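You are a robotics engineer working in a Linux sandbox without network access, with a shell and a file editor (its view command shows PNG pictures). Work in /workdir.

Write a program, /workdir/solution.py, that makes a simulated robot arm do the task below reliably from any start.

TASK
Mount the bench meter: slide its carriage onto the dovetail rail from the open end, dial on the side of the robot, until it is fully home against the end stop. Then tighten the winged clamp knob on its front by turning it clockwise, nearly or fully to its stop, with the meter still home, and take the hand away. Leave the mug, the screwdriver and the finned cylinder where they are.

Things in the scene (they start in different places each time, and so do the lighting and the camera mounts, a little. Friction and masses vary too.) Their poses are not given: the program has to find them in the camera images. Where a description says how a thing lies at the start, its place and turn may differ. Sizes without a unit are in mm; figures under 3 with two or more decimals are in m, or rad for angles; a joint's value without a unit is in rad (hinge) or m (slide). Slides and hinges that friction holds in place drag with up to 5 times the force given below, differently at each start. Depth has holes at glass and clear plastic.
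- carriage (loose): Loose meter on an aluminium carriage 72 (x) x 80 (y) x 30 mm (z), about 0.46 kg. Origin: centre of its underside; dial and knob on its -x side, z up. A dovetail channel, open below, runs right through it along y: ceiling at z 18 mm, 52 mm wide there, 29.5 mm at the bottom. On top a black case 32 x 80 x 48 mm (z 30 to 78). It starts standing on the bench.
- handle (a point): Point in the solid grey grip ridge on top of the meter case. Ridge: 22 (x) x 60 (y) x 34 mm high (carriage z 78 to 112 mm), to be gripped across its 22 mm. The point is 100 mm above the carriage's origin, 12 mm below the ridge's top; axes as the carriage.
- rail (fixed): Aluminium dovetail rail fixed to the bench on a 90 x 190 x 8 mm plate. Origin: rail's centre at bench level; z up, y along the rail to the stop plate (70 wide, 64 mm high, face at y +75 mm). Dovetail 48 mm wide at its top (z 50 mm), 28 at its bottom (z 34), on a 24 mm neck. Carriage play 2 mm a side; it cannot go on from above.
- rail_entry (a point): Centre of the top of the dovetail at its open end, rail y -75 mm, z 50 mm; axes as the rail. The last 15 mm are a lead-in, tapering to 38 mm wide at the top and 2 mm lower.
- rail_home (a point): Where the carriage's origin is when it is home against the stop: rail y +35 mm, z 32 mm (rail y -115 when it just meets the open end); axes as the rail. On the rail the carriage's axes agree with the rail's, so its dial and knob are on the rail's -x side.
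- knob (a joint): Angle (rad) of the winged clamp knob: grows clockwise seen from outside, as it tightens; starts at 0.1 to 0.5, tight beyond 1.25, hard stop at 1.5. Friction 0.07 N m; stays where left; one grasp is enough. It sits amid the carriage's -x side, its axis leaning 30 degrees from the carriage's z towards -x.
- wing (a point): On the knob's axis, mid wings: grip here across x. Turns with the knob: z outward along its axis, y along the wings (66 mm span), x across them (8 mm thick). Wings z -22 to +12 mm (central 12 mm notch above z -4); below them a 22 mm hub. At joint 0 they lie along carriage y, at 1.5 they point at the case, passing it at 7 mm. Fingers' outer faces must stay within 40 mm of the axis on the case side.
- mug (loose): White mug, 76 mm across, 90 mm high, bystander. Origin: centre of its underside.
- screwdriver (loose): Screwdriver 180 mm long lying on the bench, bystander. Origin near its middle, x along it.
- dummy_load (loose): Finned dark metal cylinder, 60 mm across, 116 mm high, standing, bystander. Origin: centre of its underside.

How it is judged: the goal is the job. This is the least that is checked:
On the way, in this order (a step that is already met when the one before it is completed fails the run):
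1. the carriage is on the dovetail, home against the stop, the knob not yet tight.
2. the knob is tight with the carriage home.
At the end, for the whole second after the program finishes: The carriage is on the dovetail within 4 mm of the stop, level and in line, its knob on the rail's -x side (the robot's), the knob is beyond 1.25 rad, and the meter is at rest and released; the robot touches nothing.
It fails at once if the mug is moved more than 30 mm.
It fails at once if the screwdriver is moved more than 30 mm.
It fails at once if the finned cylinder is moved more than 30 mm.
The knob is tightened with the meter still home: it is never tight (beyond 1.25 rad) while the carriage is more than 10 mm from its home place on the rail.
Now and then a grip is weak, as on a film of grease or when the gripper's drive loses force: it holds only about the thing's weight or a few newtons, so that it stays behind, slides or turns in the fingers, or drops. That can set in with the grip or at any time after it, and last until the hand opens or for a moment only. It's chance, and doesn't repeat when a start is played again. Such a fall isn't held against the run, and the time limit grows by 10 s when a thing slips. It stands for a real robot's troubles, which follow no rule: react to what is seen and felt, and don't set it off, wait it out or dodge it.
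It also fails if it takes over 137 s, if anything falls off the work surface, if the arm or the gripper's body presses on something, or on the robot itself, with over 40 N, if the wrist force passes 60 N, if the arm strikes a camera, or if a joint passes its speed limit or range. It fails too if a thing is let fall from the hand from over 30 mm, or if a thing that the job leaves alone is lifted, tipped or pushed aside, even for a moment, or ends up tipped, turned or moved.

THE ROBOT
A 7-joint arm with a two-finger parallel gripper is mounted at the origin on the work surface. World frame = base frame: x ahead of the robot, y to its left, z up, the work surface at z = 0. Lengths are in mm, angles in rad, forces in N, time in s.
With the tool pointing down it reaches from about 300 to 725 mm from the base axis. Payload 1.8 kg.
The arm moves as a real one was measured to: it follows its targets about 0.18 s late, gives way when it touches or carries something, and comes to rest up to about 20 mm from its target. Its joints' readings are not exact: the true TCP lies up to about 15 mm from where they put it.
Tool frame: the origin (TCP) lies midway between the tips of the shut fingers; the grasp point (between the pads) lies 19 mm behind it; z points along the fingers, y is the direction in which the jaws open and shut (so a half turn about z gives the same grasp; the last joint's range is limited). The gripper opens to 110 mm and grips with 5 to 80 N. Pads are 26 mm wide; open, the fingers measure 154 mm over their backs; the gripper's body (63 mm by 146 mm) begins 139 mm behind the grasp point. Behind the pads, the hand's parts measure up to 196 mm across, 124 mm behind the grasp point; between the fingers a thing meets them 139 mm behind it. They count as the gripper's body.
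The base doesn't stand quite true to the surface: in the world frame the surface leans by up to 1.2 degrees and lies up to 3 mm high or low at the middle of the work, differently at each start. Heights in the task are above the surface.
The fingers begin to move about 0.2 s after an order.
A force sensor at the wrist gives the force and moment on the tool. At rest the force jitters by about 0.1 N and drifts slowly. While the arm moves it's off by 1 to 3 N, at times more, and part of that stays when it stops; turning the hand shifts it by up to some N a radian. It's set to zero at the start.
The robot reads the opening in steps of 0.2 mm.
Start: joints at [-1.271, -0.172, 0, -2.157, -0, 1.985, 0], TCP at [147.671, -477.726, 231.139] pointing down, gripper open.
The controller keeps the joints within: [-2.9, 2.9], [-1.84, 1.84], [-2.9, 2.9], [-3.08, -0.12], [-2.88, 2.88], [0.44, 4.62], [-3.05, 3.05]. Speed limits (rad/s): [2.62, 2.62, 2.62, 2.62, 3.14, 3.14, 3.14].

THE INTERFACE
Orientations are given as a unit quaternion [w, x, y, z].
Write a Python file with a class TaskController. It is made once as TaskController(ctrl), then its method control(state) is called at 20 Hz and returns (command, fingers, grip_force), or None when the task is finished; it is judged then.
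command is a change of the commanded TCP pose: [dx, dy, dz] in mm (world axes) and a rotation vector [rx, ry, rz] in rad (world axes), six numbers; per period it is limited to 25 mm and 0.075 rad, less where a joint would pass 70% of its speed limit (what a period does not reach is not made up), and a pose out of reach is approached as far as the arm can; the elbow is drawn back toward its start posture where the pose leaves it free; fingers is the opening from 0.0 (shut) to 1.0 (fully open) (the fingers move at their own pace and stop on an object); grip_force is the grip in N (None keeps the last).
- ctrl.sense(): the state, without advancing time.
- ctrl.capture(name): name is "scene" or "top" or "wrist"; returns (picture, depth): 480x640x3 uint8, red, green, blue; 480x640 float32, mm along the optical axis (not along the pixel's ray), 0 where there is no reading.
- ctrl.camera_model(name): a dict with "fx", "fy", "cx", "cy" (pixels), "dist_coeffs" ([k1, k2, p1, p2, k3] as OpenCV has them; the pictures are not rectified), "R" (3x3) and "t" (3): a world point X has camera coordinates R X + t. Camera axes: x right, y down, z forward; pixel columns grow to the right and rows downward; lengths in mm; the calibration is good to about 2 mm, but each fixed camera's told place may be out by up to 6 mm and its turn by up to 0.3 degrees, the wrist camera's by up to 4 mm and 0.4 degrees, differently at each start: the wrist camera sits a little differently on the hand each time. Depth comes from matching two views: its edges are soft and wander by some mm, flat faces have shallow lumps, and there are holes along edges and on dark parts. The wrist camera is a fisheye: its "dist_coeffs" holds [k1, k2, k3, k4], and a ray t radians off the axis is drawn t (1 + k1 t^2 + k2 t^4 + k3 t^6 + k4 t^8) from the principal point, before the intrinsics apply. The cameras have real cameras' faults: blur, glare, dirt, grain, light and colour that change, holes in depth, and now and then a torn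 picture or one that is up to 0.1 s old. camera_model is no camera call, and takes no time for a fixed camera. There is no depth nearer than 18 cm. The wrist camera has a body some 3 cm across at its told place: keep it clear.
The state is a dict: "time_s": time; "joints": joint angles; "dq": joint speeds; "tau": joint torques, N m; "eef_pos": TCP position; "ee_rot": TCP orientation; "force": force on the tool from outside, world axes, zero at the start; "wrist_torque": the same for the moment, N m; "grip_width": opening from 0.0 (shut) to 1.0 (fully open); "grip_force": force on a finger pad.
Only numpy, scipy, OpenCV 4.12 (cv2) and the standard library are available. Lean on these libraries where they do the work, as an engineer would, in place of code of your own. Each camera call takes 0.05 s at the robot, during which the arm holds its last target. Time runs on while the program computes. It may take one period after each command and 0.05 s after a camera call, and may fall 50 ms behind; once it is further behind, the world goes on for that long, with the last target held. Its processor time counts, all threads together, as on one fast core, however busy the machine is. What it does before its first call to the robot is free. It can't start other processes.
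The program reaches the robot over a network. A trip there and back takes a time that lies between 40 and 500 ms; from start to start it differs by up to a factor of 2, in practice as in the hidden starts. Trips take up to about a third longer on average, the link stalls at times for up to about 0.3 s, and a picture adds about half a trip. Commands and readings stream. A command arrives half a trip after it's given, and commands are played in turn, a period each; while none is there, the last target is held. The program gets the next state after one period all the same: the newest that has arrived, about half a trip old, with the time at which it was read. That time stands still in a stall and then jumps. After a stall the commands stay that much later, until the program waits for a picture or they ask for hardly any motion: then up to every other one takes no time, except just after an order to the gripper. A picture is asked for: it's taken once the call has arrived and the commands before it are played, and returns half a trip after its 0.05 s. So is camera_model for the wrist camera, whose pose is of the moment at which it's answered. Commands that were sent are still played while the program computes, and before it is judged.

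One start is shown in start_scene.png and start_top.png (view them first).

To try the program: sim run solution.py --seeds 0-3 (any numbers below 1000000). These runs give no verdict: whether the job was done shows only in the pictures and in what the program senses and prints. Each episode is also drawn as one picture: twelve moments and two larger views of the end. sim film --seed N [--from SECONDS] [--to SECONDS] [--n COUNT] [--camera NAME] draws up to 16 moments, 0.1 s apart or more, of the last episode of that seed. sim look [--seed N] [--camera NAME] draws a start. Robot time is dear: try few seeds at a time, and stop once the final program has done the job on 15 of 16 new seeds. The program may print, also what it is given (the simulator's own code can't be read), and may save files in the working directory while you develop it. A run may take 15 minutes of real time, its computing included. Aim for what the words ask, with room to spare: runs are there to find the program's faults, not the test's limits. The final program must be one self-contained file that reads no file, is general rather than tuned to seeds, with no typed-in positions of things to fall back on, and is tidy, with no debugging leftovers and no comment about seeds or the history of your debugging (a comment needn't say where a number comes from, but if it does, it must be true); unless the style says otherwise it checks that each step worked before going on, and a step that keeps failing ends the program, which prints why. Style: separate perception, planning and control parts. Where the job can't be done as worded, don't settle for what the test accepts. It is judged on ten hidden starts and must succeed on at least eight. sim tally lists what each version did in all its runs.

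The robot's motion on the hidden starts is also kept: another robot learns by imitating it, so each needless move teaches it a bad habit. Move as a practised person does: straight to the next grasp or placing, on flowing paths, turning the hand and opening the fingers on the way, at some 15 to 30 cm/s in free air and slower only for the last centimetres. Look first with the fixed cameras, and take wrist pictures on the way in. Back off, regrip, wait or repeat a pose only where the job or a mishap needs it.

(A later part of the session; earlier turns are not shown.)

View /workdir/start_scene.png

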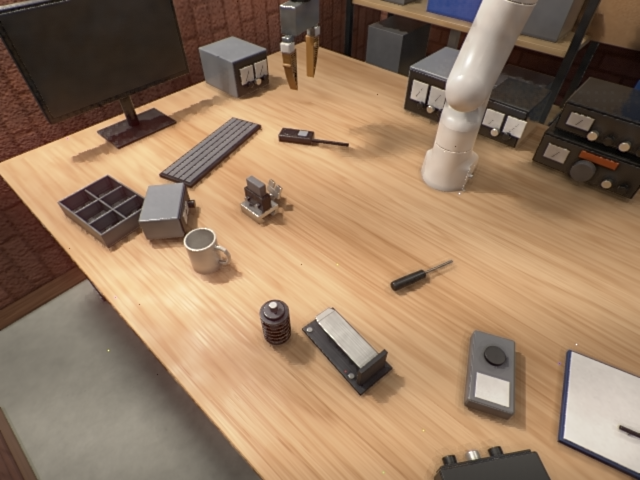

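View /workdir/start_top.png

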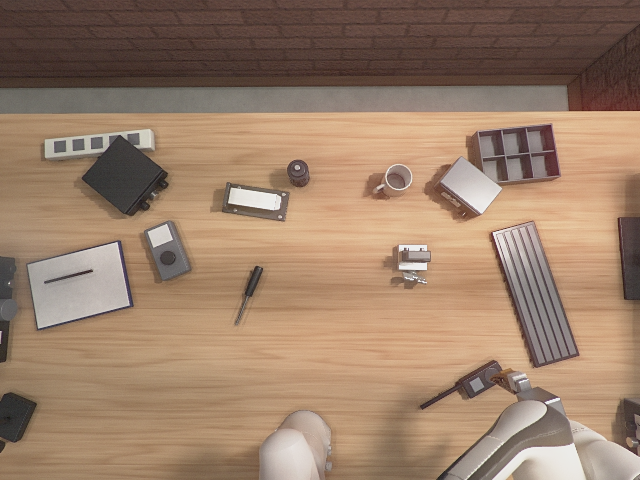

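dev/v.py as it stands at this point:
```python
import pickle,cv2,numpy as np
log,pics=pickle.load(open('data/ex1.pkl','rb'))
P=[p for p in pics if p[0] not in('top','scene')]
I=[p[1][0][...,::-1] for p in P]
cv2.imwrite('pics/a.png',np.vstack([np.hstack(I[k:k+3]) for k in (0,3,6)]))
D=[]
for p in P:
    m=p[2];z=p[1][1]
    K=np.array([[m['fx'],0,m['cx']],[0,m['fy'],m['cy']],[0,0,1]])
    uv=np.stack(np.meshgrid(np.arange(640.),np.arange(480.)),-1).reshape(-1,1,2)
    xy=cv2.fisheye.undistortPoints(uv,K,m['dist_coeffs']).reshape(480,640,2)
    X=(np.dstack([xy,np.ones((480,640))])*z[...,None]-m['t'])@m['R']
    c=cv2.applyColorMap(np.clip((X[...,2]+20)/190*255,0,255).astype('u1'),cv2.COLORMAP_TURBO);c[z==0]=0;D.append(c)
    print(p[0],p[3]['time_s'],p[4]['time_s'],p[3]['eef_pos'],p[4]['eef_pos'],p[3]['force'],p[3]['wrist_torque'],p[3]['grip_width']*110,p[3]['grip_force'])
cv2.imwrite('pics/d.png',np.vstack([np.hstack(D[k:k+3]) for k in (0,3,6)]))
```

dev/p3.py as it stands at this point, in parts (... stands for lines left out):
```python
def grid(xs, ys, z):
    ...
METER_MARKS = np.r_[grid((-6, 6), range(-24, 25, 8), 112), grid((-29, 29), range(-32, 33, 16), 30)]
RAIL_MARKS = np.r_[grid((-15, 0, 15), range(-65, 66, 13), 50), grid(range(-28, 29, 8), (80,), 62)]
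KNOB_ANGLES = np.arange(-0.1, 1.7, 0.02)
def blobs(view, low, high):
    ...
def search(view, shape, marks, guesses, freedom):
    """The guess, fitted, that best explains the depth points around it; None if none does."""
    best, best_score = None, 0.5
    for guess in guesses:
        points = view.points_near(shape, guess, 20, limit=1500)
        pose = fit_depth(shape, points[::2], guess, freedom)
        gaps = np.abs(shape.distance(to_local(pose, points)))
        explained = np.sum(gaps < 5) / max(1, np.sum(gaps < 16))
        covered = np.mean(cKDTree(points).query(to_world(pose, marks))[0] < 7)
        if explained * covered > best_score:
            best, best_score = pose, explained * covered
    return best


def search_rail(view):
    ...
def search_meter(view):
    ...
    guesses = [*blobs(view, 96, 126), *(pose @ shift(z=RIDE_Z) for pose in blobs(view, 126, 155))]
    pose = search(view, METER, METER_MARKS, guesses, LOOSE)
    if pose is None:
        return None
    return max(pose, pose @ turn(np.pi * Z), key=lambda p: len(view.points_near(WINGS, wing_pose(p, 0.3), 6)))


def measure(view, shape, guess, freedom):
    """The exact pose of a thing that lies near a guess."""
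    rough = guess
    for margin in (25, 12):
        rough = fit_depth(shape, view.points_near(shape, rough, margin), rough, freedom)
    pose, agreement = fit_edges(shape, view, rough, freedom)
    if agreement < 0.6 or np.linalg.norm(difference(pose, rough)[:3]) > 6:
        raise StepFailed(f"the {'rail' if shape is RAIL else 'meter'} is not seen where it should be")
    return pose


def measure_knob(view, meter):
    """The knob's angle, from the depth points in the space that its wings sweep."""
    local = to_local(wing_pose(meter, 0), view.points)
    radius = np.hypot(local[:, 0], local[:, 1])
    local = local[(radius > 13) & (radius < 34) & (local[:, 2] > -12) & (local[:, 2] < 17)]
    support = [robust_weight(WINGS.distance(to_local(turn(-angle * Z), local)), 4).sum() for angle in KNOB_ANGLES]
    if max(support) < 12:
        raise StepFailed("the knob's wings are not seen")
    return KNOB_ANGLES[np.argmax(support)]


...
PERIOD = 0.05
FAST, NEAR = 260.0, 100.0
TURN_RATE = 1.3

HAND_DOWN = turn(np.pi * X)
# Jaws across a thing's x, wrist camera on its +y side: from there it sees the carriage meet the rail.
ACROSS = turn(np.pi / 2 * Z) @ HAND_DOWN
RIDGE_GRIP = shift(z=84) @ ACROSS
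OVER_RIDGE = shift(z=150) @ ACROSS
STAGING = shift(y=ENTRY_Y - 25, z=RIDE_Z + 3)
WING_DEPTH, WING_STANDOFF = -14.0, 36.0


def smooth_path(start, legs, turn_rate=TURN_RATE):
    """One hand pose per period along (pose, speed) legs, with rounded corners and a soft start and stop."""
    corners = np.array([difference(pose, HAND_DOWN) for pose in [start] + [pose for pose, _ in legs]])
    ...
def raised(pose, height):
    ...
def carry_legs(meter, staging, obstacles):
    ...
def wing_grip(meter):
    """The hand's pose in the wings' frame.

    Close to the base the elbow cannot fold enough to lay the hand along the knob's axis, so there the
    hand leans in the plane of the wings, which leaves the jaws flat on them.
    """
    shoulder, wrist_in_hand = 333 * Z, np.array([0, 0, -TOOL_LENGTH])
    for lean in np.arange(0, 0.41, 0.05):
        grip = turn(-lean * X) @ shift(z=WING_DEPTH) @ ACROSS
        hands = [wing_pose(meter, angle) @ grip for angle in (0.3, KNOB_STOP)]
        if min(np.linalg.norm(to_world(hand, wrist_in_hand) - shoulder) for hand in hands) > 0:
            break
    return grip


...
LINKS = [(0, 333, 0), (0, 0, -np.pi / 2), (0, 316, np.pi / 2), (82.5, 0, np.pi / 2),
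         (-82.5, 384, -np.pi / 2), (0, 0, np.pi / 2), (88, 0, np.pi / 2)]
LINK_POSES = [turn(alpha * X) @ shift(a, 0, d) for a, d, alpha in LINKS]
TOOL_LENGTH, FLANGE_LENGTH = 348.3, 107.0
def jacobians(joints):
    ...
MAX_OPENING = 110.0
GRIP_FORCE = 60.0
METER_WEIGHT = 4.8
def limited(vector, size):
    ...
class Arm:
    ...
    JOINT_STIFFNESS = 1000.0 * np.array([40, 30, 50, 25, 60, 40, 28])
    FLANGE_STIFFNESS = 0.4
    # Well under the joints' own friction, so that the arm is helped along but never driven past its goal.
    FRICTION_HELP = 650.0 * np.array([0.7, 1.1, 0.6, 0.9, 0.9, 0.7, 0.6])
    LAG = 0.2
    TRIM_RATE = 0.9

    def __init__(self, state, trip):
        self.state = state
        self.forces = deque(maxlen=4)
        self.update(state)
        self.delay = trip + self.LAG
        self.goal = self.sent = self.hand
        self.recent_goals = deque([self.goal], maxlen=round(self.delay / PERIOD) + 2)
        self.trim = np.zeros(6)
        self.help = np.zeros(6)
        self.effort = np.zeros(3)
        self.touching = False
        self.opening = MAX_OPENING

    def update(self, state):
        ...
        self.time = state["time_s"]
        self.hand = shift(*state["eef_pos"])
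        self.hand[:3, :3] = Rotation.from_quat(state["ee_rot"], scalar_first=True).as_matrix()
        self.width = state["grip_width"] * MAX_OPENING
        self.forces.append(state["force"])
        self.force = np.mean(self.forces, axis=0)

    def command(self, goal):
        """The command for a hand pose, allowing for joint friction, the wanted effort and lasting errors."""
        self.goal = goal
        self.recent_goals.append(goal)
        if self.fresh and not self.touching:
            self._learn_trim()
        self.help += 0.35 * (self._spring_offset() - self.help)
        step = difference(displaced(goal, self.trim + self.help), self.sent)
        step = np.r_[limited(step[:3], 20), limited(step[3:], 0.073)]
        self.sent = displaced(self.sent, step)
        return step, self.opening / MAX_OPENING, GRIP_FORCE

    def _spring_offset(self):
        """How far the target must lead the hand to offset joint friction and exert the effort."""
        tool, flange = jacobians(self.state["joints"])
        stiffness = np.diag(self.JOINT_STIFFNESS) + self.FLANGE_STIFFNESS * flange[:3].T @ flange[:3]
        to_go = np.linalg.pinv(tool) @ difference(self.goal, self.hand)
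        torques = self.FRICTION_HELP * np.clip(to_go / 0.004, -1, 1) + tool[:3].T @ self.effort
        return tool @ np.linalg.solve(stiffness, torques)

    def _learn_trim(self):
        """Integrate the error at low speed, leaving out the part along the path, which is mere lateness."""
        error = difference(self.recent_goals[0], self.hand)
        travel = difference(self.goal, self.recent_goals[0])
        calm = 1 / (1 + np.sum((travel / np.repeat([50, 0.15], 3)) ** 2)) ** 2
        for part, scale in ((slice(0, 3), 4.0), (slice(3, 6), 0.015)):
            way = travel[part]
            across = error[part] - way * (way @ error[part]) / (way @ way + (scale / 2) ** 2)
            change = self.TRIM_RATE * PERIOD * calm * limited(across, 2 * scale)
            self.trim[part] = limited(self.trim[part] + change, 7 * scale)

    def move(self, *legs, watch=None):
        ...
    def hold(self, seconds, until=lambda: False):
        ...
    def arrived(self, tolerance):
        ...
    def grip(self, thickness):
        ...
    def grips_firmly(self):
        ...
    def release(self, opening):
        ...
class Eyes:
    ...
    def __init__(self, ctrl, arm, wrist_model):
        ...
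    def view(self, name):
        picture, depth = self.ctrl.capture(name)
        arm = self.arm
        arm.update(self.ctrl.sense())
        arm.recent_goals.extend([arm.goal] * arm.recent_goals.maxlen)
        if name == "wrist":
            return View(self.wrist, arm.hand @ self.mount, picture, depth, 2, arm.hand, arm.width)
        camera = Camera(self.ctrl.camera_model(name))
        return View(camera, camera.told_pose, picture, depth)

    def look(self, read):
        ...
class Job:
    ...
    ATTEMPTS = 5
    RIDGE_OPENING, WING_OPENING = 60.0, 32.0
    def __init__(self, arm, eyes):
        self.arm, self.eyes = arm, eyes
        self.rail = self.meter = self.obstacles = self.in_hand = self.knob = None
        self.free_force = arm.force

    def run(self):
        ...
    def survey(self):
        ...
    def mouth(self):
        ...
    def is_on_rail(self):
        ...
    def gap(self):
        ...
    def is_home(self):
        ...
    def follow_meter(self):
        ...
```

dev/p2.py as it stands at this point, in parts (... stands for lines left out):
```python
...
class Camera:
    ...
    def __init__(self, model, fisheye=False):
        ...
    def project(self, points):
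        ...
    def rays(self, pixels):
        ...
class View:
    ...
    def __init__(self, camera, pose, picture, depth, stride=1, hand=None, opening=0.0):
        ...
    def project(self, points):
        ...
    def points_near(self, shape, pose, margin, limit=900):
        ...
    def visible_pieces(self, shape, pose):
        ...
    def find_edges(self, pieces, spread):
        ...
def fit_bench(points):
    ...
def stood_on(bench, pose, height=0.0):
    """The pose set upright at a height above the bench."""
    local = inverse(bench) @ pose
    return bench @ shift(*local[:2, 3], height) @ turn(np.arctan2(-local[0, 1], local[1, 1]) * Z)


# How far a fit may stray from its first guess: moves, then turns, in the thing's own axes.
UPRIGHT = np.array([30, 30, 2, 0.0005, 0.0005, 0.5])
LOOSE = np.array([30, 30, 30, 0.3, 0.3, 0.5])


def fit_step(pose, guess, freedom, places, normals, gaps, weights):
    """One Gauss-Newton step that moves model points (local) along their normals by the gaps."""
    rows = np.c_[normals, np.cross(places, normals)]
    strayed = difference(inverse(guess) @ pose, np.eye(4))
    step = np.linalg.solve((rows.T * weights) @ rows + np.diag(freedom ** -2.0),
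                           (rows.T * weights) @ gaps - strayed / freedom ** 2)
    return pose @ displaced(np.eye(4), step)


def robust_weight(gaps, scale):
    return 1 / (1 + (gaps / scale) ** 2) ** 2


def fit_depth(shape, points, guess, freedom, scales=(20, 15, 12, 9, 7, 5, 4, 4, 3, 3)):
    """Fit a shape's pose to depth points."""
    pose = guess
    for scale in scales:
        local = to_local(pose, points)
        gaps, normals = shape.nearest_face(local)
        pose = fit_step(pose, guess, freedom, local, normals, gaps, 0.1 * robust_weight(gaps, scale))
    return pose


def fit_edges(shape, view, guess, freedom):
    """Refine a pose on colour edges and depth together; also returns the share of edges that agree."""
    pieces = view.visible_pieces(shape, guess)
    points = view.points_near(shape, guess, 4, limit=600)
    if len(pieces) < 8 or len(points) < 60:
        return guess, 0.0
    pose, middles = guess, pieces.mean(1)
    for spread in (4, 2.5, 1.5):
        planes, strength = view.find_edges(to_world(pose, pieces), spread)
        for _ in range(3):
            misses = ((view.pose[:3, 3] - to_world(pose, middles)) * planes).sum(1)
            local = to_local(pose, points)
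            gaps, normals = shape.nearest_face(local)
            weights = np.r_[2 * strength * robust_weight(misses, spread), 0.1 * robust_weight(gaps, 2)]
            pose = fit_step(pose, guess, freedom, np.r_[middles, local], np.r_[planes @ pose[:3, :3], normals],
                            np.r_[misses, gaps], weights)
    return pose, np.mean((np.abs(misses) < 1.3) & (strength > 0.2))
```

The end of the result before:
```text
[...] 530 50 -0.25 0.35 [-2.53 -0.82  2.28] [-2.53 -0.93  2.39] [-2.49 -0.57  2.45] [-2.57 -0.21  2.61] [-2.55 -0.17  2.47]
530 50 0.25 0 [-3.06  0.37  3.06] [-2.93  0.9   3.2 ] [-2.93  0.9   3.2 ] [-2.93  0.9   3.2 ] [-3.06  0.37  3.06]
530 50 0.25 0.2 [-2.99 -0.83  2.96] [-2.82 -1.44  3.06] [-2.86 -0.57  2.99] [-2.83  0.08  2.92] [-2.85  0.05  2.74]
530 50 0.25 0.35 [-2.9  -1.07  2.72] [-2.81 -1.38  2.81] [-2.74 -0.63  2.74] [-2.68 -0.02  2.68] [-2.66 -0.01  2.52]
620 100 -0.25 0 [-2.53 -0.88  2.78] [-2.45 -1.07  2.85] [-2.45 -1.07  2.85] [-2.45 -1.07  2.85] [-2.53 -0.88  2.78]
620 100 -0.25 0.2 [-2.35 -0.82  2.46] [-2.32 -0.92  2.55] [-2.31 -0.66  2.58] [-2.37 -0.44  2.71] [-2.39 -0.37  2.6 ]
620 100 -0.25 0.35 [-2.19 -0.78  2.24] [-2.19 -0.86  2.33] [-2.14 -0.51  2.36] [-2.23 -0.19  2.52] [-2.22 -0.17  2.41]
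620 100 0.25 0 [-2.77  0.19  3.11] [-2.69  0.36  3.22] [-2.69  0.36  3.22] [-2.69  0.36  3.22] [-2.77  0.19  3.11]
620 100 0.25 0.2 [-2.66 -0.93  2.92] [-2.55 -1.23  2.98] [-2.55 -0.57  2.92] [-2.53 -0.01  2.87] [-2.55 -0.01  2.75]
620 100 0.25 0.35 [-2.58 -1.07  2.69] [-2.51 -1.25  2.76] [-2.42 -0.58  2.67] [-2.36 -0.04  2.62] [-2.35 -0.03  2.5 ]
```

```bash
cd /workdir; sed -i 's/for hand in hands) > 0:/for hand in hands) > 225:/; /^    move = difference(staging, meter)$/d' dev/p3.py
cat > dev/p4.py <<'E'
    def read_standing_meter(self, view):
        self.meter = measure(view, METER, self.meter, LOOSE)
        if angle_between(self.meter[:3, 2], view.bench[:3, 2]) > 0.6:
            raise GiveUp("the meter has toppled")

    def read_held_meter(self, view):
        self.meter = measure(view, METER, view.hand @ self.in_hand, LOOSE)
        self.rail = measure(view, RAIL, stood_on(view.bench, self.rail), UPRIGHT)
        self.in_hand = inverse(view.hand) @ self.meter

    def read_mounted_meter(self, view):
        self.meter = measure(view, METER, self.meter, LOOSE)
        self.rail = measure(view, RAIL, stood_on(view.bench, self.rail), UPRIGHT)
        self.knob = measure_knob(view, self.meter)

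    def contact_force(self):
        """The force on the hand since it was last free, in the rail's axes."""
        return (self.arm.force - self.free_force) @ self.rail[:3, :3]

    # ---- mounting the meter

    def mount(self):
        yield from self.take_meter()
        if not self.is_on_rail():
            yield from self.carry()
            yield from self.thread()
        yield from self.slide_home()
        yield from self.arm.release(self.WING_OPENING + 8)
        self.in_hand = None

    def take_meter(self):
        arm = self.arm
        arm.opening = self.RIDGE_OPENING
        yield from arm.move((self.meter @ OVER_RIDGE, FAST))
        yield from self.eyes.look(self.read_standing_meter)
        self.free_force = arm.state["force"] - METER_WEIGHT * Z
        yield from arm.move((self.meter @ shift(z=35) @ RIDGE_GRIP, 150), (self.meter @ RIDGE_GRIP, NEAR))
        yield from arm.hold(1.5, lambda: arm.arrived(5))
        self.in_hand = inverse(RIDGE_GRIP)
        yield from arm.grip(22)
        arm.effort = METER_WEIGHT * Z

    def carry(self):
        arm = self.arm
        arm.touching = False
        legs = carry_legs(self.meter, self.rail @ STAGING, self.obstacles)
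        yield from arm.move(*[(pose @ RIDGE_GRIP, speed) for pose, speed in legs], watch=self.follow_meter)

    def hand_for(self, x, y, z):
        """The hand pose that holds the carriage at a place along the rail, z above its riding height."""
        return self.rail @ shift(x, y, RIDE_Z + z) @ inverse(self.in_hand)

    def thread(self):
        """Line the channel up with the dovetail by eye and feed it over the lead-in."""
        arm, lift = self.arm, 2.5

        def lined_up():
            self.follow_meter()
            x, _, z = self.mouth()
            return np.hypot(x, z - lift) < 2 and np.linalg.norm(difference(self.meter, self.rail)[3:]) < 0.035

        for _ in range(3):
            yield from self.eyes.look(self.read_held_meter)
            slip = difference(self.in_hand @ RIDGE_GRIP, np.eye(4))
            if np.linalg.norm(slip[:3]) > 13 or np.linalg.norm(slip[3:]) > 0.15 or not arm.grips_firmly():
                raise StepFailed("the meter is slipping in the fingers")
            self.free_force = arm.state["force"]
            yield from arm.move((self.hand_for(0, ENTRY_Y - 18, lift), 50), (self.hand_for(0, ENTRY_Y - 5, lift), 25),
                                watch=self.follow_meter)
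            yield from arm.hold(3.0, lined_up)
            if (yield from self.slide(ENTRY_Y - 5, lift)) or self.mouth()[1] > 25:
                return
            print(f"At {arm.time:.1f} s the carriage caught on the rail's end.")
            arm.touching = False
            yield from arm.move((self.rail @ STAGING @ inverse(self.in_hand), 60), watch=self.follow_meter)
        raise StepFailed("the carriage does not go onto the rail")

    def slide(self, y, lift):
        """Push along the rail from y, yielding to it sideways; returns whether the stop was reached."""
        arm, speed, give = self.arm, 0.0, np.zeros(3)
        for _ in range(round(12 / PERIOD)):
            self.follow_meter()
            force = self.contact_force()
            if self.gap() < 5 and force[1] < -6 or force[1] < -(9 if self.mouth()[1] < 12 else 18):
                return self.gap() < 5
            if self.gap() < -9:
                raise StepFailed("the fingers slid along the ridge")
            arm.touching = self.mouth()[1] > 4
            if arm.touching and arm.fresh:
                give = limited(give + 1.2 * PERIOD * (force - np.clip(force, -1, 1)) * (1, 0, 1), 10)
            wanted = np.interp(y, [ENTRY_Y + 15, ENTRY_Y + 40, HOME_Y - 25, HOME_Y], [30, 80, 80, 14])
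            lead = y - (HOME_Y - self.gap())
            speed = min(speed + 8, wanted) if lead < 30 + wanted * arm.delay else 0.0
            y += speed * PERIOD
            z = np.interp(y, [ENTRY_Y + 5, ENTRY_Y + 25], [lift, 0.8])
            yield arm.command(self.hand_for(give[0], y, z + give[2]))
        return False

    def slide_home(self):
        """Finish the slide if need be, and ease the push so that the hand stays put when it lets go."""
        if self.gap() > 5 or self.contact_force()[1] > -3:
            if not (yield from self.slide(HOME_Y - self.gap(), 0.8)):
                raise StepFailed(f"the carriage stuck {self.gap():.0f} mm short of the stop")
        self.ease_off(0.0)

    def ease_off(self, unwind):
        arm = self.arm
        arm.goal = displaced(arm.hand, np.r_[2 * self.rail[:3, 1], -unwind * arm.hand[:3, 2]])

    # ---- tightening the knob

    def tighten(self):
        arm = self.arm
        grip = wing_grip(self.meter)
        back = shift(z=WING_DEPTH - WING_STANDOFF)
        over_knob = displaced(wing_pose(self.meter, self.knob or 0.3) @ grip @ back,
                              np.r_[0, 0, 0, 0.12 * self.meter[:3, 1]])
        if to_local(self.meter, arm.hand[:3, 3])[0] > -40:
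            over_ridge = self.meter @ shift(z=135) @ ACROSS
            beside_ridge = displaced(over_ridge, difference(over_knob, over_ridge) * (0.6, 0.6, 0, 0.6, 0.6, 0.6))
            yield from arm.move((over_ridge, 150), (beside_ridge, 200), (over_knob, 150))
        else:
            yield from arm.move((over_knob, 150))
        arm.opening = self.WING_OPENING
        yield from self.eyes.look(self.read_mounted_meter)
        self.check_home()
        self.free_force = arm.state["force"]
        on_knob = wing_pose(self.meter, self.knob) @ grip
        yield from arm.move((on_knob @ shift(z=-34), 50), (on_knob, 70))
        yield from arm.hold(1.5, lambda: arm.arrived(4))
        yield from arm.grip(8)
        yield from self.turn_knob(grip)
        yield from arm.release(self.WING_OPENING)
        yield from arm.move((arm.goal @ shift(z=-35), NEAR), (raised(arm.goal @ shift(z=-45), 35), 200))
        yield from self.eyes.look(self.read_mounted_meter)
        self.check_home()
        if self.knob < KNOB_TIGHT + 0.1:
            raise StepFailed(f"the knob is only at {self.knob:.2f} rad")

    def check_home(self):
        if not self.is_home():
            raise StepFailed(f"the meter is {self.gap():.0f} mm from the stop")

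    def turn_knob(self, grip):
        """Turn the knob to its stop, leaning it towards the rail's stop so that the meter stays home."""
        arm, give = self.arm, np.zeros(3)
        lean = np.array([0, 5.0, -2.0])
        arm.effort = self.rail[:3, :3] @ lean
        steps = round((0.5 + (KNOB_STOP - self.knob) / 0.85) / PERIOD)
        sweep = self.knob + (KNOB_STOP - self.knob) * (1 - np.cos(np.linspace(0, np.pi, steps))) / 2
        for angle in np.r_[sweep, np.full(round(arm.delay / PERIOD), KNOB_STOP)]:
            if abs(arm.width - 8) > 6:
                raise StepFailed("the knob slipped in the fingers")
            if arm.fresh:
                give = limited(give + 0.8 * PERIOD * (self.contact_force() + lean), 8)
            yield arm.command(shift(*self.rail[:3, :3] @ give) @ wing_pose(self.meter, angle) @ grip)
        self.ease_off(0.02)

    # ---- mishaps

    def recover(self):
        """Get the hand empty and clear, and find out where the meter is now."""
        raise GiveUp("todo")


class TaskController:
    def __init__(self, ctrl):
        self.ctrl = ctrl
        self.arm = self.job = self.steps = None

    def control(self, state):
        if self.steps is None:
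            wrist_model = self.ctrl.camera_model("wrist")
            answered = self.ctrl.sense()
            self.arm = Arm(answered, trip=np.clip(answered["time_s"] - state["time_s"], 0.05, 0.65))
            self.job = Job(self.arm, Eyes(self.ctrl, self.arm, wrist_model))
            self.steps = self.job.run()
        else:
            self.arm.update(state)
        return next(self.steps, None)
E
cat dev/p[1-4].py > solution.py
cat > dev/wrap.py <<'E'

import pickle as _pk, os as _os
np.set_printoptions(precision=1,suppress=True,linewidth=200)
_L=dict(log=[],pics=[],fits=[])
def _fm(T):d=difference(T,np.eye(4));return np.r_[d[:3],np.degrees(d[3:])]
class _C:
    def __init__(s,c):s.c=c;s.sense=c.sense
    def camera_model(s,n):m=s.c.camera_model(n);_L[n]=m;return m
    def capture(s,n):
        t=s.c.sense()['time_s'];r=s.c.capture(n);_L['pics'].append((n,r,s.c.sense(),t));return r
_fe=fit_edges
def fit_edges(shape,view,guess,freedom):
    p,a=_fe(shape,view,guess,freedom);_L['fits'].append((len(_L['pics'])-1,'rail' if shape is RAIL else 'meter',guess,p,a));return p,a
def _w(n):
    f=getattr(Job,n)
    def g(s,v):
        k=len(_L['fits'])
        try:f(s,v)
        finally:print(' %.1f'%s.arm.time,n[5:9],'rel',_fm(inverse(s.rail)@s.meter),'knob',s.knob and round(s.knob,2),[(x[1][0],round(float(x[4]),2),round(float(np.linalg.norm(difference(x[2],x[3])[:3])),1)) for x in _L['fits'][k:]],('grip',_fm(s.in_hand@RIDGE_GRIP),_fm(s.rail)[[0,1,5]]) if 'held' in n else '')
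    setattr(Job,n,g)
for _n in dir(Job):
    if _n.startswith('read_'):_w(_n)
_T=TaskController
class TaskController(_T):
    def __init__(s,c):super().__init__(_C(c))
    def control(s,st):
        r=None
        try:r=super().control(st)
        finally:
            if r is None:
                k='%d'%(abs(_L['top']['t'][0])*1000);_pk.dump(_L,open('/workdir/data/run_%s.pkl'%k,'wb'));print('log',k)
        if r is None:return r
        g=s.steps;ph=[]
        while g is not None:ph.append(g.__name__);g=g.gi_yieldfrom
        j=s.job;ph='/'.join(ph[1:])
        if '_fault' in globals():r=_fault(s,ph,r)
        _L['log'].append(dict(st=s.arm.state,ph=ph,goal=s.arm.goal,sent=s.arm.sent,hand=s.arm.hand,trim=s.arm.trim.copy(),rail=j.rail,meter=j.meter,F=j.contact_force(),delay=s.arm.delay))
        return r
E
cat > dev/go.sh <<'E'
cd /workdir; cat solution.py dev/wrap.py $2 > dev/logged.py; sim run dev/logged.py --seeds $1
E
cat > dev/show.py <<'E'
import sys,pickle;sys.path.insert(0,'.')
from solution import *
np.set_printoptions(precision=1,suppress=True,linewidth=220,floatmode='fixed')
def fm(d):return np.r_[d[:3],np.degrees(d[3:])]
def f(a):return ' '.join('%5.1f'%x for x in a)
L=pickle.load(open(f'data/run_{sys.argv[1]}.pkl','rb'))
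if len(sys.argv)>2:
  a,b,n=float(sys.argv[2]),float(sys.argv[3]),int(sys.argv[4]);print('delay',L['log'][0]['delay'],[round(p[2]['time_s']-p[3],2) for p in L['pics']])
  for l in L['log'][::n]:
    s=l['st']
    if a<=s['time_s']<=b:print('%.2f'%s['time_s'],l['ph'][-18:].ljust(18),'e',f(fm(difference(l['hand'],l['goal']))),'|m',f(fm(difference(inverse(l['rail'])@l['meter'],np.eye(4)))),'|F',f(l['F']),'|%.2f %.1f %.0f'%(s['wrist_torque']@l['hand'][:3,2],s['grip_width']*110,s['grip_force']))
def hp(s):
    T=shift(*s['eef_pos']);T[:3,:3]=Rotation.from_quat(s['ee_rot'],scalar_first=True).as_matrix();return T
cam=Camera(L['wrist'],True);mount=inverse(hp(L['pics'][0][2]))@cam.told_pose;I=[]
for i,(n,(im,z),s,_) in enumerate(L['pics']):
    if i==0:continue
    im=im[...,::-1].copy()
    for k,w,g,p,a in L['fits']:
        if k==i:
            sh=RAIL if w=='rail' else METER;P=sh.pieces;C=hp(s)@mount;P=P[~sh.hides(to_local(p,C[:3,3]),P.mean(1))]
            for q in cam.project(to_local(C,to_world(p,P.mean(1)))):cv2.circle(im,tuple((q*16).astype(int)),12,(0,255,0) if w=='rail' else (0,0,255),-1,cv2.LINE_AA,4)
    I.append(im)
c=2 if len(I)<5 else 3
while len(I)%c:I.append(I[0]*0)
cv2.imwrite('pics/a.png',np.vstack([np.hstack(I[k:k+c]) for k in range(0,len(I),c)]))
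E
bash dev/go.sh 3
```

```text
seed 3: ran (10.53 s, 0.1 s of it while the program computed)
  peaks (forces smoothed over 0.04 s; joint_speed as a share of its limit): {'wrist_N': 6.61, 'joint_speed': 0.27}
  printed:
     4.0 stan rel [-134.5 -224.5    5.6   -1.1   -0.9  -31.3] knob None [('m', 0.99, 1.4)] 
     8.5 held rel [ -49.8 -166.9   40.6   -0.5   -1.3  -12.3] knob None [('m', 0.57, 1.1)] ('grip', array([0., 0., 0., 0., 0., 0.]), array([605.8,  39. ,   6.3]))
     9.1 held rel [   0.  -108.2   28.9    1.4    1.2  -21.5] knob None [('m', 0.64, 2.2), ('r', 0.91, 2.2)] ('grip', array([ 7.9, -6.2, -4.2,  0.6, -0.1, 24.7]), array([611.7,  17. ,   3.1]))
    At 9.1 s the meter is slipping in the fingers.
    Stopped: todo.
    log 72452
seed 3 drawn, picture: /workdir/pics/film_4_3.png
1 run
```

```bash
cd /workdir; python3 dev/show.py 72452 0 20 3
```

View /workdir/pics/a.png

View /workdir/pics/film_4_3.png

```text
delay 0.3667 [0.55, 0.55, 0.55, 0.55]
0.72 nt/take_meter/move e  -0.2  -0.1   0.0  -0.0  -0.0  -0.1 |m -141.7 -218.6  -2.9  -1.3   2.1 -25.5 |F   0.0   0.0  -0.1 |0.00 110.0 0
0.97 nt/take_meter/move e  -6.5  -5.4   1.6  -0.0  -0.0  -2.7 |m -141.7 -218.6  -2.9  -1.3   2.1 -25.5 |F   0.1   0.0  -0.0 |-0.01 110.0 0
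1.12 nt/take_meter/move e -27.0 -22.3   6.8  -0.1  -0.1 -11.2 |m -141.7 -218.6  -2.9  -1.3   2.1 -25.5 |F   0.1   0.0  -0.1 |0.01 110.0 0
1.27 nt/take_meter/move e -53.6 -44.3  13.5  -0.1  -0.2 -22.3 |m -141.7 -218.6  -2.9  -1.3   2.1 -25.5 |F   0.1   0.1  -0.1 |0.01 110.0 0
1.42 nt/take_meter/move e -79.8 -65.8  19.7  -0.2  -0.2 -33.1 |m -141.7 -218.6  -2.9  -1.3   2.1 -25.5 |F  -0.2  -0.1   0.3 |0.01 95.8 0
1.57 nt/take_meter/move e -97.7 -81.7  22.6   0.0  -0.1 -39.9 |m -141.7 -218.6  -2.9  -1.3   2.1 -25.5 |F  -1.2  -0.9   0.1 |0.01 62.2 0
1.72 nt/take_meter/move e -101.2 -88.3  22.5  -0.0   0.0 -42.1 |m -141.7 -218.6  -2.9  -1.3   2.1 -25.5 |F  -1.0  -1.1   0.8 |0.00 60.0 0
1.87 nt/take_meter/move e -97.8 -87.5  22.3  -0.2   0.1 -42.5 |m -141.7 -218.6  -2.9  -1.3   2.1 -25.5 |F   0.3  -0.8   0.2 |0.00 60.0 0
2.02 nt/take_meter/move e -95.7 -85.3  22.8  -0.3   0.1 -42.5 |m -141.7 -218.6  -2.9  -1.3   2.1 -25.5 |F   0.5  -0.4  -0.4 |-0.01 60.0 0
2.17 nt/take_meter/move e -96.3 -84.4  23.1  -0.4  -0.0 -42.6 |m -141.7 -218.6  -2.9  -1.3   2.1 -25.5 |F  -0.8   0.5   0.5 |-0.01 60.0 0
2.32 nt/take_meter/move e -97.3 -84.0  23.2  -0.5  -0.1 -42.6 |m -141.7 -218.6  -2.9  -1.3   2.1 -25.5 |F   0.4  -0.0  -0.2 |0.01 60.0 0
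2.47 nt/take_meter/move e -98.8 -82.9  24.4  -0.6  -0.3 -42.6 |m -141.7 -218.6  -2.9  -1.3   2.1 -25.5 |F   0.1  -0.1   0.4 |0.00 60.0 0
2.62 nt/take_meter/move e -101.0 -81.2  27.1  -0.8  -0.6 -42.6 |m -141.7 -218.6  -2.9  -1.3   2.1 -25.5 |F  -0.7   0.0  -0.4 |0.01 60.0 0
2.77 nt/take_meter/move e -102.4 -79.6  28.3  -0.9  -0.9 -42.5 |m -141.7 -218.6  -2.9  -1.3   2.1 -25.5 |F   0.4   0.2  -1.0 |0.01 60.0 0
2.92 nt/take_meter/move e -97.0 -71.0  22.9  -0.7  -0.9 -39.1 |m -141.7 -218.6  -2.9  -1.3   2.1 -25.5 |F  -0.1  -0.1  -0.4 |0.00 60.0 0
3.07 nt/take_meter/move e -76.4 -51.9  14.6  -0.2  -0.6 -30.0 |m -141.7 -218.6  -2.9  -1.3   2.1 -25.5 |F  -0.7  -0.5  -0.7 |-0.00 60.0 0
3.22 ke_meter/look/hold e -48.1 -29.5   8.4   0.4  -0.6 -19.1 |m -141.7 -218.6  -2.9  -1.3   2.1 -25.5 |F  -1.1  -0.3  -0.2 |0.01 60.0 0
3.37 ke_meter/look/hold e -22.9  -9.1   2.8   0.6  -0.4  -8.9 |m -141.7 -218.6  -2.9  -1.3   2.1 -25.5 |F   0.3  -0.6  -0.2 |-0.01 60.0 0
4.07 nt/take_meter/move e  -1.0   4.0  -3.2   0.4   0.2   0.4 |m -134.5 -224.5   5.6  -1.1  -0.9 -31.3 |F   0.3   0.5   4.8 |-0.01 60.0 0
4.22 nt/take_meter/move e  -1.2   6.2   5.5   0.5   1.3   2.6 |m -134.5 -224.5   5.6  -1.1  -0.9 -31.3 |F  -0.0   0.1   4.8 |0.01 60.0 0
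4.37 nt/take_meter/move e  -1.9   8.8  22.3   0.5   2.8   5.4 |m -134.5 -224.5   5.6  -1.1  -0.9 -31.3 |F  -0.0   0.1   4.8 |0.01 60.0 0
4.52 nt/take_meter/move e  -2.6   9.2  38.0   0.5   3.1   6.0 |m -134.5 -224.5   5.6  -1.1  -0.9 -31.3 |F  -0.2   0.2   4.8 |-0.00 60.0 0
4.67 nt/take_meter/move e  -3.3   5.9  49.5   0.5   2.9   5.5 |m -134.5 -224.5   5.6  -1.1  -0.9 -31.3 |F  -0.1   0.5   4.9 |-0.00 60.0 0
4.82 nt/take_meter/move e  -0.7  -1.8  46.8  -0.1   1.5   3.1 |m -134.5 -224.5   5.6  -1.1  -0.9 -31.3 |F   0.1   0.3   5.4 |-0.00 60.0 0
4.97 nt/take_meter/hold e  -2.1  -5.7  30.6  -0.3   0.5   1.0 |m -134.5 -224.5   5.6  -1.1  -0.9 -31.3 |F  -0.4   0.2   4.9 |-0.00 60.0 0
5.12 nt/take_meter/hold e  -3.2  -4.8  12.2  -0.1   0.3   0.3 |m -134.5 -224.5   5.6  -1.1  -0.9 -31.3 |F  -0.0  -0.4   4.5 |-0.00 60.0 0
5.27 ke_meter/grip/hold e  -2.5  -3.5  -0.6   0.2   0.4   0.2 |m -134.5 -224.5   5.6  -1.1  -0.9 -31.3 |F   0.0  -0.4   4.0 |0.00 60.0 0
5.42 ke_meter/grip/hold e  -1.5  -2.5  -4.6   0.3   0.5   0.2 |m -134.5 -224.5   5.6  -1.1  -0.9 -31.3 |F   0.1  -0.3   4.2 |-0.01 60.0 0
5.57 ke_meter/grip/hold e  -0.4  -0.9  -4.5   0.2   0.4   0.4 |m -134.5 -224.5   5.6  -1.1  -0.9 -31.3 |F  -0.1   0.0   4.7 |0.00 60.0 0
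5.72 ke_meter/grip/hold e   0.5   0.4  -4.4   0.2   0.4   0.4 |m -134.5 -224.5   5.6  -1.1  -0.9 -31.3 |F  -0.0   0.1   4.9 |0.01 60.0 0
5.87 ke_meter/grip/hold e   1.0   0.6  -4.3   0.1   0.3   0.4 |m -134.5 -224.5   5.6  -1.1  -0.9 -31.3 |F   0.0   0.1   4.9 |-0.01 45.8 0
6.02 mount/carry/move   e   0.5   0.4  -5.4   0.1   0.3   0.4 |m -134.4 -223.9   0.7  -1.0  -0.6 -30.9 |F   0.2   0.0   2.9 |-0.01 19.7 60
6.17 mount/carry/move   e   0.5   0.4 -11.5   0.1   0.3   0.4 |m -134.4 -223.9   0.7  -1.1  -0.6 -30.9 |F  -0.2   0.7   4.2 |-0.03 19.7 60
6.32 mount/carry/move   e   0.5   0.4 -24.8   0.1   0.3   0.3 |m -134.4 -224.0   0.7  -1.1  -0.6 -30.9 |F  -0.1   1.2   5.0 |-0.03 19.7 60
6.47 mount/carry/move   e   0.0  -0.2 -39.4   0.0   0.3   0.2 |m -134.5 -224.2   0.8  -1.1  -0.6 -31.0 |F   0.2   1.0   3.5 |-0.02 19.7 60
6.62 mount/carry/move   e  -7.4  -7.0 -48.5  -0.0   0.2  -1.8 |m -134.9 -225.5   1.2  -1.1  -0.6 -31.1 |F   0.0   0.4   0.0 |-0.00 19.7 60
6.77 mount/carry/move   e -25.9 -23.8 -44.4  -0.3  -0.2  -6.7 |m -133.8 -227.8   5.7  -1.3  -1.0 -31.3 |F   0.0   0.3  -1.6 |0.00 19.7 60
6.92 mount/carry/move   e -48.6 -42.6 -28.7  -0.5  -0.5 -12.6 |m -132.8 -228.7  18.4  -1.4  -1.1 -31.3 |F   0.1  -0.1  -1.9 |-0.02 19.7 60
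7.07 mount/carry/move   e -69.6 -59.7  -8.7  -0.8  -0.9 -18.3 |m -129.7 -228.0  35.3  -1.6  -1.2 -31.0 |F   0.1  -0.5  -0.8 |-0.01 19.7 60
7.22 mount/carry/move   e -84.3 -70.1   6.4  -1.0  -1.3 -21.7 |m -119.5 -221.4  47.3  -1.7  -1.5 -28.6 |F  -0.7  -0.9  -0.5 |-0.01 19.7 60
7.37 mount/carry/move   e -88.0 -68.2  13.8  -1.0  -1.7 -21.8 |m -101.5 -206.2  51.8  -1.6  -1.7 -23.8 |F  -0.9  -0.8  -0.4 |0.01 19.7 60
7.52 mount/carry/move   e -73.0 -52.4  11.6  -0.7  -1.6 -18.0 |m -76.7 -186.4  48.1  -1.2  -1.5 -18.1 |F  -0.1   0.2  -0.5 |-0.01 19.7 60
7.67 t/thread/look/hold e -48.5 -31.5   4.7  -0.2  -1.3 -12.3 |m -49.8 -166.9  40.6  -0.5  -1.3 -12.3 |F  -0.0  -0.1  -1.3 |0.00 19.7 60
7.82 t/thread/look/hold e -24.7 -12.3  -1.1   0.3  -1.0  -6.6 |m -49.8 -166.9  40.6  -0.5  -1.3 -12.3 |F  -0.3  -0.7  -0.8 |0.00 19.7 60
```

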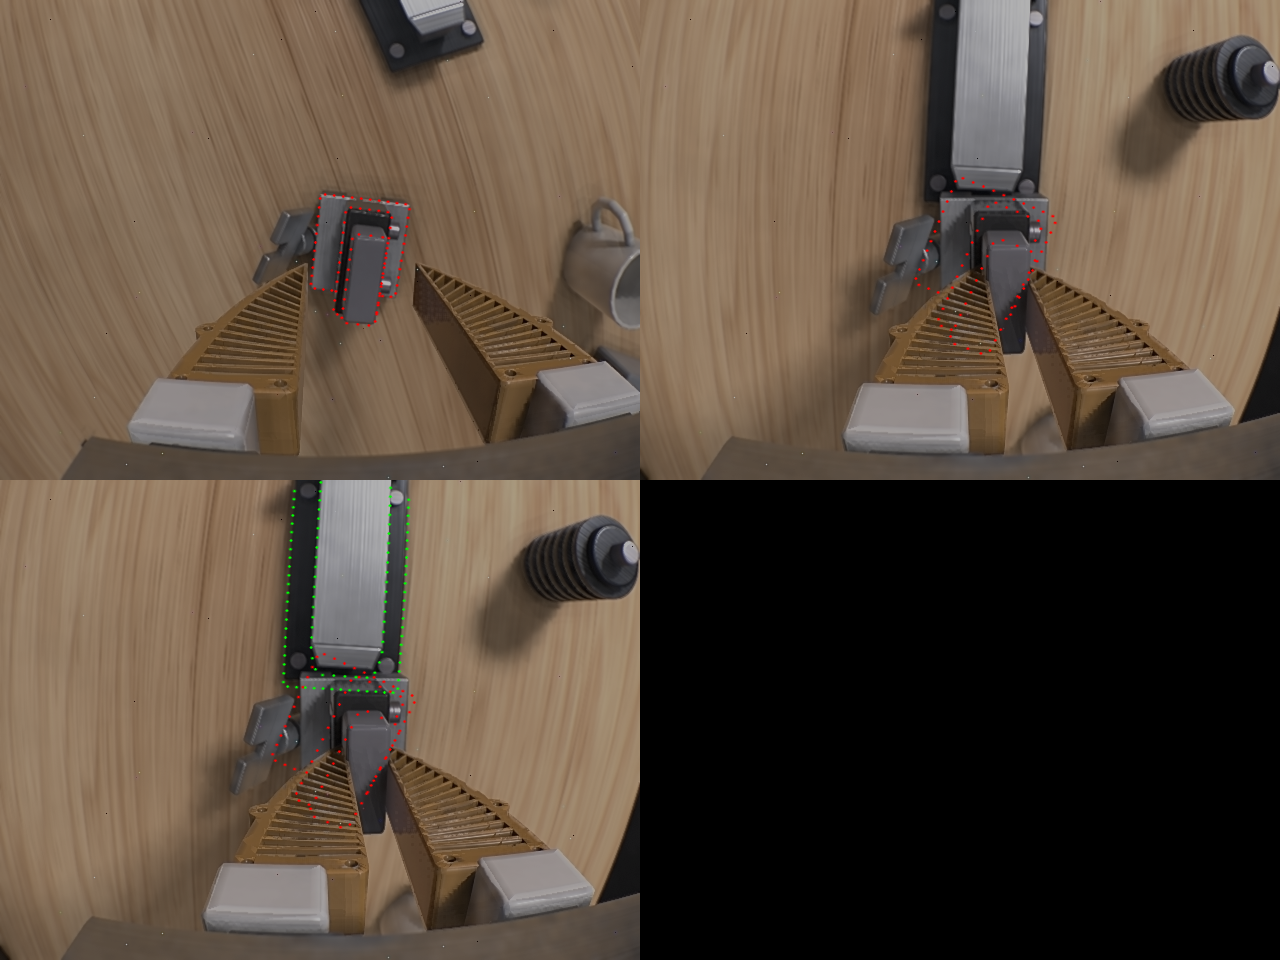

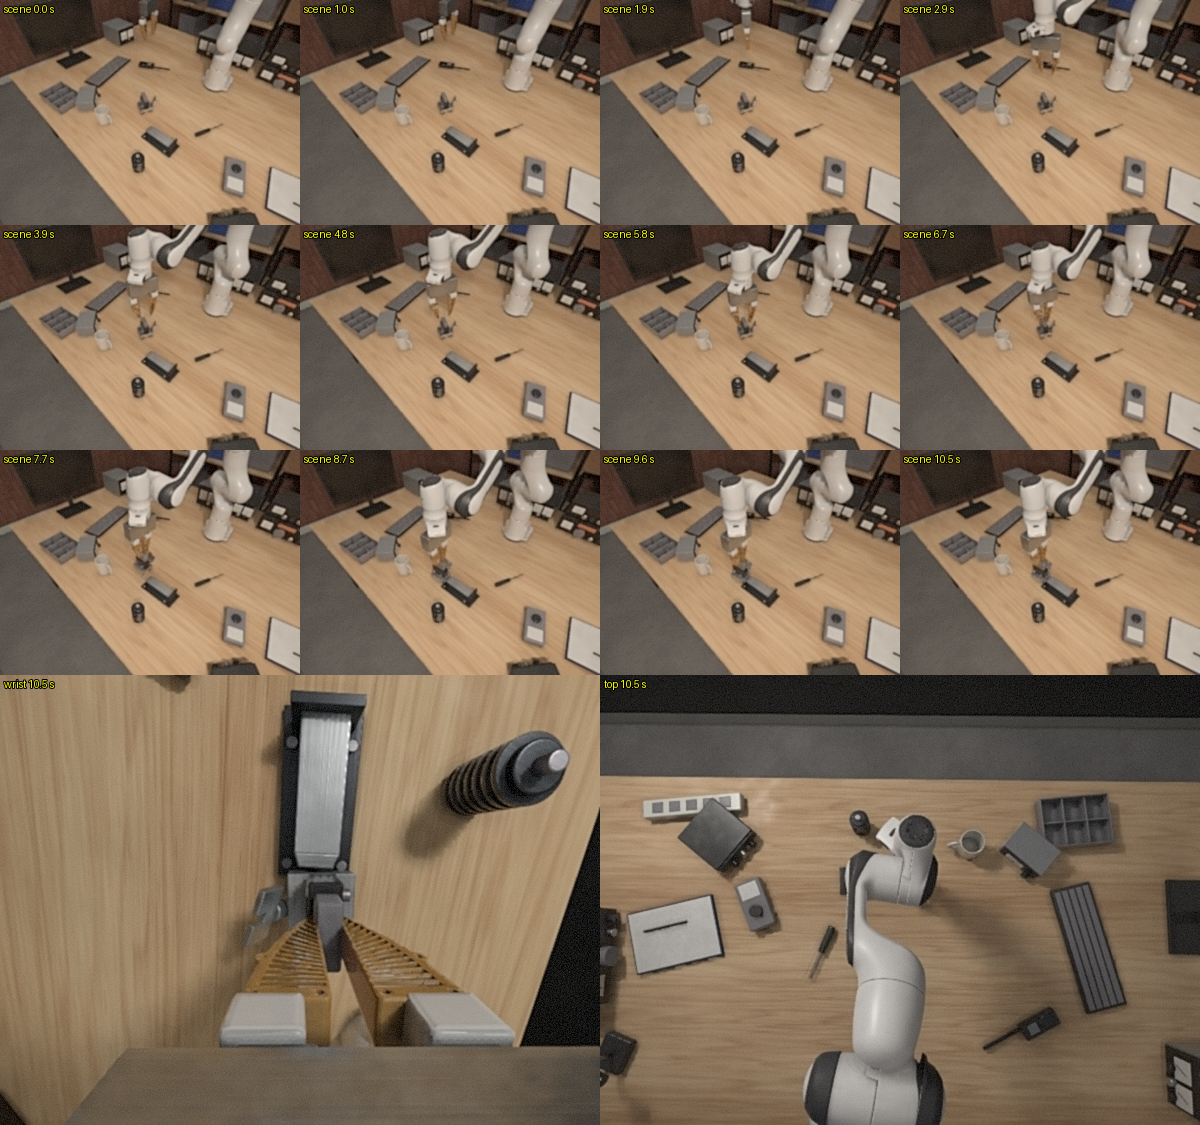

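```bash
cd /workdir; cat > dev/ed.py <<'E'
s=open('/workdir/solution.py').read()
def rep(a,b):
    global s
    assert s.count(a)==1,(s.count(a),a);s=s.replace(a,b)
def between(a,b,new):
    global s
    assert s.count(a)==1,a
    i=s.index(a);j=s.index(b,i);s=s[:i]+new+s[j:]
def save():open('/workdir/solution.py','w').write(s)
E
python3 - <<'E'
import sys;sys.path.insert(0,'dev')
from ed import *
rep("LOOSE = np.array([30, 30, 30, 0.3, 0.3, 0.5])\n","LOOSE = np.array([30, 30, 30, 0.3, 0.3, 0.5])\nIN_JAWS = np.array([2, 20, 20, 0.1, 0.005, 0.005])\nON_RAIL = np.array([20, 20, 10, 0.01, 0.01, 0.03])\n")
between("def fit_edges(","def grid(",'''def fit_edges(shape, view, guess, freedom):
    """Refine a pose on colour edges and depth together; also returns the share of edges that agree."""
    pieces = view.visible_pieces(shape, guess)
    points = view.points_near(shape, guess, 4, limit=600)
    if len(pieces) < 8 or len(points) < 60:
        return guess, 0.0
    pose, middles, eye = guess, pieces.mean(1), view.pose[:3, 3]
    pixel = np.linalg.norm(eye - guess[:3, 3]) / view.camera.matrix[0, 0]
    for spread in np.geomspace(max(2, 3.5 / pixel), 1.5, 4):
        planes, strength = view.find_edges(to_world(pose, pieces), spread)
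        for _ in range(3):
            misses = ((eye - to_world(pose, middles)) * planes).sum(1)
            local = to_local(pose, points)
            gaps, normals = shape.nearest_face(local)
            weights = np.r_[2 * strength * robust_weight(misses, 1.3 * spread * pixel),
                            0.1 * robust_weight(gaps, 1 + pixel)]
            pose = fit_step(pose, guess, freedom, np.r_[middles, local], np.r_[planes @ pose[:3, :3], normals],
                            np.r_[misses, gaps], weights)
    return pose, np.mean((np.abs(misses) < 1.7 * pixel) & (strength > 0.2))


''')
rep("    return best\n","    return None if best is None else fit_edges(shape, view, best, freedom)[0]\n")
between("def measure(view","def measure_knob",'''def measure(view, shape, guess, freedom, neighbour=None):
    """The exact pose of a thing that lies near a guess. Points nearer to the neighbour (shape, pose) are left out."""
    rough = guess
    for margin in (25, 12, 7):
        points = view.points_near(shape, rough, margin)
        if neighbour is not None:
            other, other_pose = neighbour
            points = points[shape.distance(to_local(rough, points)) < other.distance(to_local(other_pose, points))]
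        rough = fit_depth(shape, points, rough, freedom, margin)
    pose, agreement = fit_edges(shape, view, rough, freedom)
    if agreement < 0.7 or np.linalg.norm(difference(pose, rough)[:3]) > 6:
        raise StepFailed(f"the {'rail' if shape is RAIL else 'meter'} is not seen where it should be")
    return pose


''')
rep('''freedom, scales=(20, 15, 12, 9, 7, 5, 4, 4, 3, 3)):
    """Fit a shape's pose to depth points."""''','''freedom, margin):
    """Fit a shape's pose to the depth points within a margin of a guess."""''')
rep("for scale in scales:","for scale in np.geomspace(0.8 * margin, 4, 7):")
rep("points[::2], guess, freedom)","points[::2], guess, freedom, 20)")
between("    def read_standing_meter","    def contact_force",'''    def read_standing_meter(self, view):
        """Measure the meter. The arm's readings misplace the rail by about as much as they misplace the meter."""
        meter = measure(view, METER, self.meter, LOOSE, (RAIL, self.rail))
        if angle_between(meter[:3, 2], view.bench[:3, 2]) > 0.6:
            raise GiveUp("the meter has toppled")
        if not self.registered:
            offset = difference(meter @ shift(z=50), self.meter @ shift(z=50))[:3]
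            self.rail = shift(*offset) @ self.rail
            self.rail[:3, :3] = stood_on(view.bench, self.rail)[:3, :3]
            self.obstacles = self.obstacles + offset
        self.meter, self.registered = meter, True

    def read_held_meter(self, view):
        meter = view.hand @ self.in_hand
        rail = measure(view, RAIL, stood_on(view.bench, self.rail), UPRIGHT, (METER, meter))
        self.meter, self.rail = measure(view, METER, meter, IN_JAWS, (RAIL, rail)), rail
        self.in_hand = inverse(view.hand) @ self.meter

    def read_mounted_meter(self, view):
        meter = measure(view, METER, self.meter, ON_RAIL, (RAIL, self.rail))
        rail = measure(view, RAIL, stood_on(view.bench, self.rail), UPRIGHT, (METER, meter))
        self.meter, self.rail, self.knob = meter, rail, measure_knob(view, meter)

''')
rep("        self.free_force = arm.force\n","        self.registered = False\n        self.free_force = arm.force\n")
rep("    LAG = 0.2\n","    LAG = 0.24\n")
rep("def __init__(self, state, trip):","def __init__(self, state):")
rep("        self.delay = trip + self.LAG\n","        self.trips, self.delay = [], self.LAG\n")
rep("deque([self.goal], maxlen=round(self.delay / PERIOD) + 2)","deque(maxlen=25)")
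rep("    def command(self, goal):",'''    def resume(self, state):
        """Go on after a picture. The time it took, a period and one and a half trips, tells the link's delay."""
        self.trips.append((state["time_s"] - self.time - PERIOD) / 1.5)
        self.delay = self.LAG + np.clip(np.median(self.trips), 0.04, 0.7)
        self.recent_goals.extend([self.goal] * self.recent_goals.maxlen)
        self.update(state)

    def goal_before(self, seconds):
        return self.recent_goals[-1 - round(seconds / PERIOD)]

    def command(self, goal):''')
rep("        to_go = np.linalg.pinv(tool) @ difference(self.goal, self.hand)\n","""        error = difference(self.goal_before(self.delay), self.hand)
        to_go = np.linalg.pinv(tool) @ (difference(self.goal, self.goal_before(self.LAG)) + error)
""")
rep("error = difference(self.recent_goals[0], self.hand)","error = difference(self.goal_before(self.delay), self.hand)")
rep("travel = difference(self.goal, self.recent_goals[0])","travel = difference(self.goal, self.goal_before(self.delay + 0.2))")
between("        picture, depth = self.ctrl.capture",'        if name == "wrist"','''        arm = self.arm
        arm.update(self.ctrl.sense())
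        picture, depth = self.ctrl.capture(name)
        arm.resume(self.ctrl.sense())
''')
between("            answered = ","            self.job = Job","            self.arm = Arm(self.ctrl.sense())\n")
rep("ENTRY_Y - 25, z","ENTRY_Y - 30, z")
save()
E
cat > dev/t2.py <<'E'
import sys,pickle,glob,time,types;sys.path.insert(0,'.')
from solution import *
np.set_printoptions(precision=2,suppress=True,linewidth=200)
def hp(s):
    T=shift(*s['eef_pos']);T[:3,:3]=Rotation.from_quat(s['ee_rot'],scalar_first=True).as_matrix();return T
def fm(T):
    if T is None:return None
    d=difference(T,np.eye(4));return np.r_[d[:3],np.degrees(d[3:])]
log,pics=pickle.load(open('data/ex1.pkl','rb'))
V=[('top',pics[0][2],pics[0][1]),('scene',pics[-1][2],pics[-1][1])]
for f in glob.glob('data/start_*'):
    d=pickle.load(open(f,'rb'));V+=[(n,d[n+'_m'],x) for n in('top','scene') for x in d[n]]
for n,m,x in V:
    t=time.process_time();c=Camera(m);v=View(c,c.told_pose,*x);print(n,fm(search_rail(v)),fm(search_meter(v)),'%.2f'%(time.process_time()-t))
rng=np.random.default_rng(0)
def test(name,v,sh,g,fr,amp,nb=None):
    b=measure(v,sh,g,fr,nb);E=[]
    for i in range(30):
        try:E.append(fm(inverse(b)@measure(v,sh,b@displaced(np.eye(4),rng.uniform(-1,1,6)*amp),fr,nb)))
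        except StepFailed:pass
    print(name,fm(b),len(E),np.abs(E).max(0));return b
L=pickle.load(open('data/run_72452.pkl','rb'));cam=Camera(L['wrist'],True);mount=inverse(hp(L['pics'][0][2]))@cam.told_pose
vs=[View(cam,hp(s)@mount,*x,2,hp(s),s['grip_width']*110) for n,x,s,_ in L['pics'][1:]]
test('stand',vs[0],METER,L['fits'][0][3],LOOSE,[20,20,15,.03,.03,.12])
for v in vs[1:]:
    g=v.hand@inverse(RIDGE_GRIP);r=test('rail',v,RAIL,stood_on(v.bench,L['fits'][-1][3]),UPRIGHT,[15,15,0,0,0,.08],(METER,g))
    b=test('held',v,METER,g,IN_JAWS,[3,10,10,.08,.01,.01],(RAIL,r));print(fm(inverse(r)@b))
E
python3 dev/t2.py; cp data/run_72452.pkl data/old3.pkl
```

```text
top [604.9   32.24   0.72   0.19  -0.98   2.39] [ 490.96 -187.83   -4.83    0.12   -0.36  -24.82] 0.27
scene [606.01  43.67  -4.9    0.15  -1.13   2.47] None 0.46
top [610.69 215.25   2.37   0.32   0.89  15.53] [ 528.   -299.84   -1.96    0.07   -0.43  -20.33] 0.32
top [610.55 215.12   3.06   0.33   0.9   15.56] [ 528.48 -299.25    0.11    0.25   -0.86  -20.2 ] 0.32
scene [621.58 211.83  -4.55   0.16   0.84  15.66] [ 534.73 -304.57   -2.37    1.76    1.8   -18.8 ] 0.43
scene [621.62 211.86  -4.39   0.17   0.84  15.67] [ 534.43 -304.13   -2.78    2.54    1.81  -19.63] 0.43
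top [638.91 103.63   7.98   0.56   0.27 -17.02] [541.18 -73.53   6.31  -0.29   0.67  38.12] 0.34
top [638.63 103.68   9.68   0.56   0.28 -16.92] [541.28 -73.27   6.55  -0.02   0.52  38.43] 0.34
scene [642.14 111.64   5.42   0.8    0.23 -16.41] [543.04 -72.87   2.28   0.76  -2.88  39.07] 0.42
scene [641.98 111.72   4.88   0.81   0.23 -16.44] [543.01 -72.58   2.64   0.74  -2.53  38.79] 0.40
stand [ 496.87 -198.86    2.05   -0.62   -1.93  -24.92] 29 [0.04 0.06 0.06 0.03 0.03 0.03]
rail [611.15  16.54   3.73  -1.36  -1.65   3.48] 30 [ 0.11 10.02  0.11  0.01  0.    0.27]
held [624.9  -95.75  33.67   0.34  -1.32   6.06] 30 [0.2  0.1  0.1  0.1  0.21 0.47]
[   7.7  -113.61   26.95    1.74    0.25    2.56]
rail [611.69  17.     2.26  -1.28  -1.74   3.18] 30 [ 0.1  10.18  0.1   0.02  0.    0.15]
held [625.06 -95.26  33.83   0.22  -1.15   6.2 ] 30 [0.16 0.1  0.15 0.11 0.34 0.38]
[   8.02 -113.53   28.72    1.56    0.51    3.01]
```

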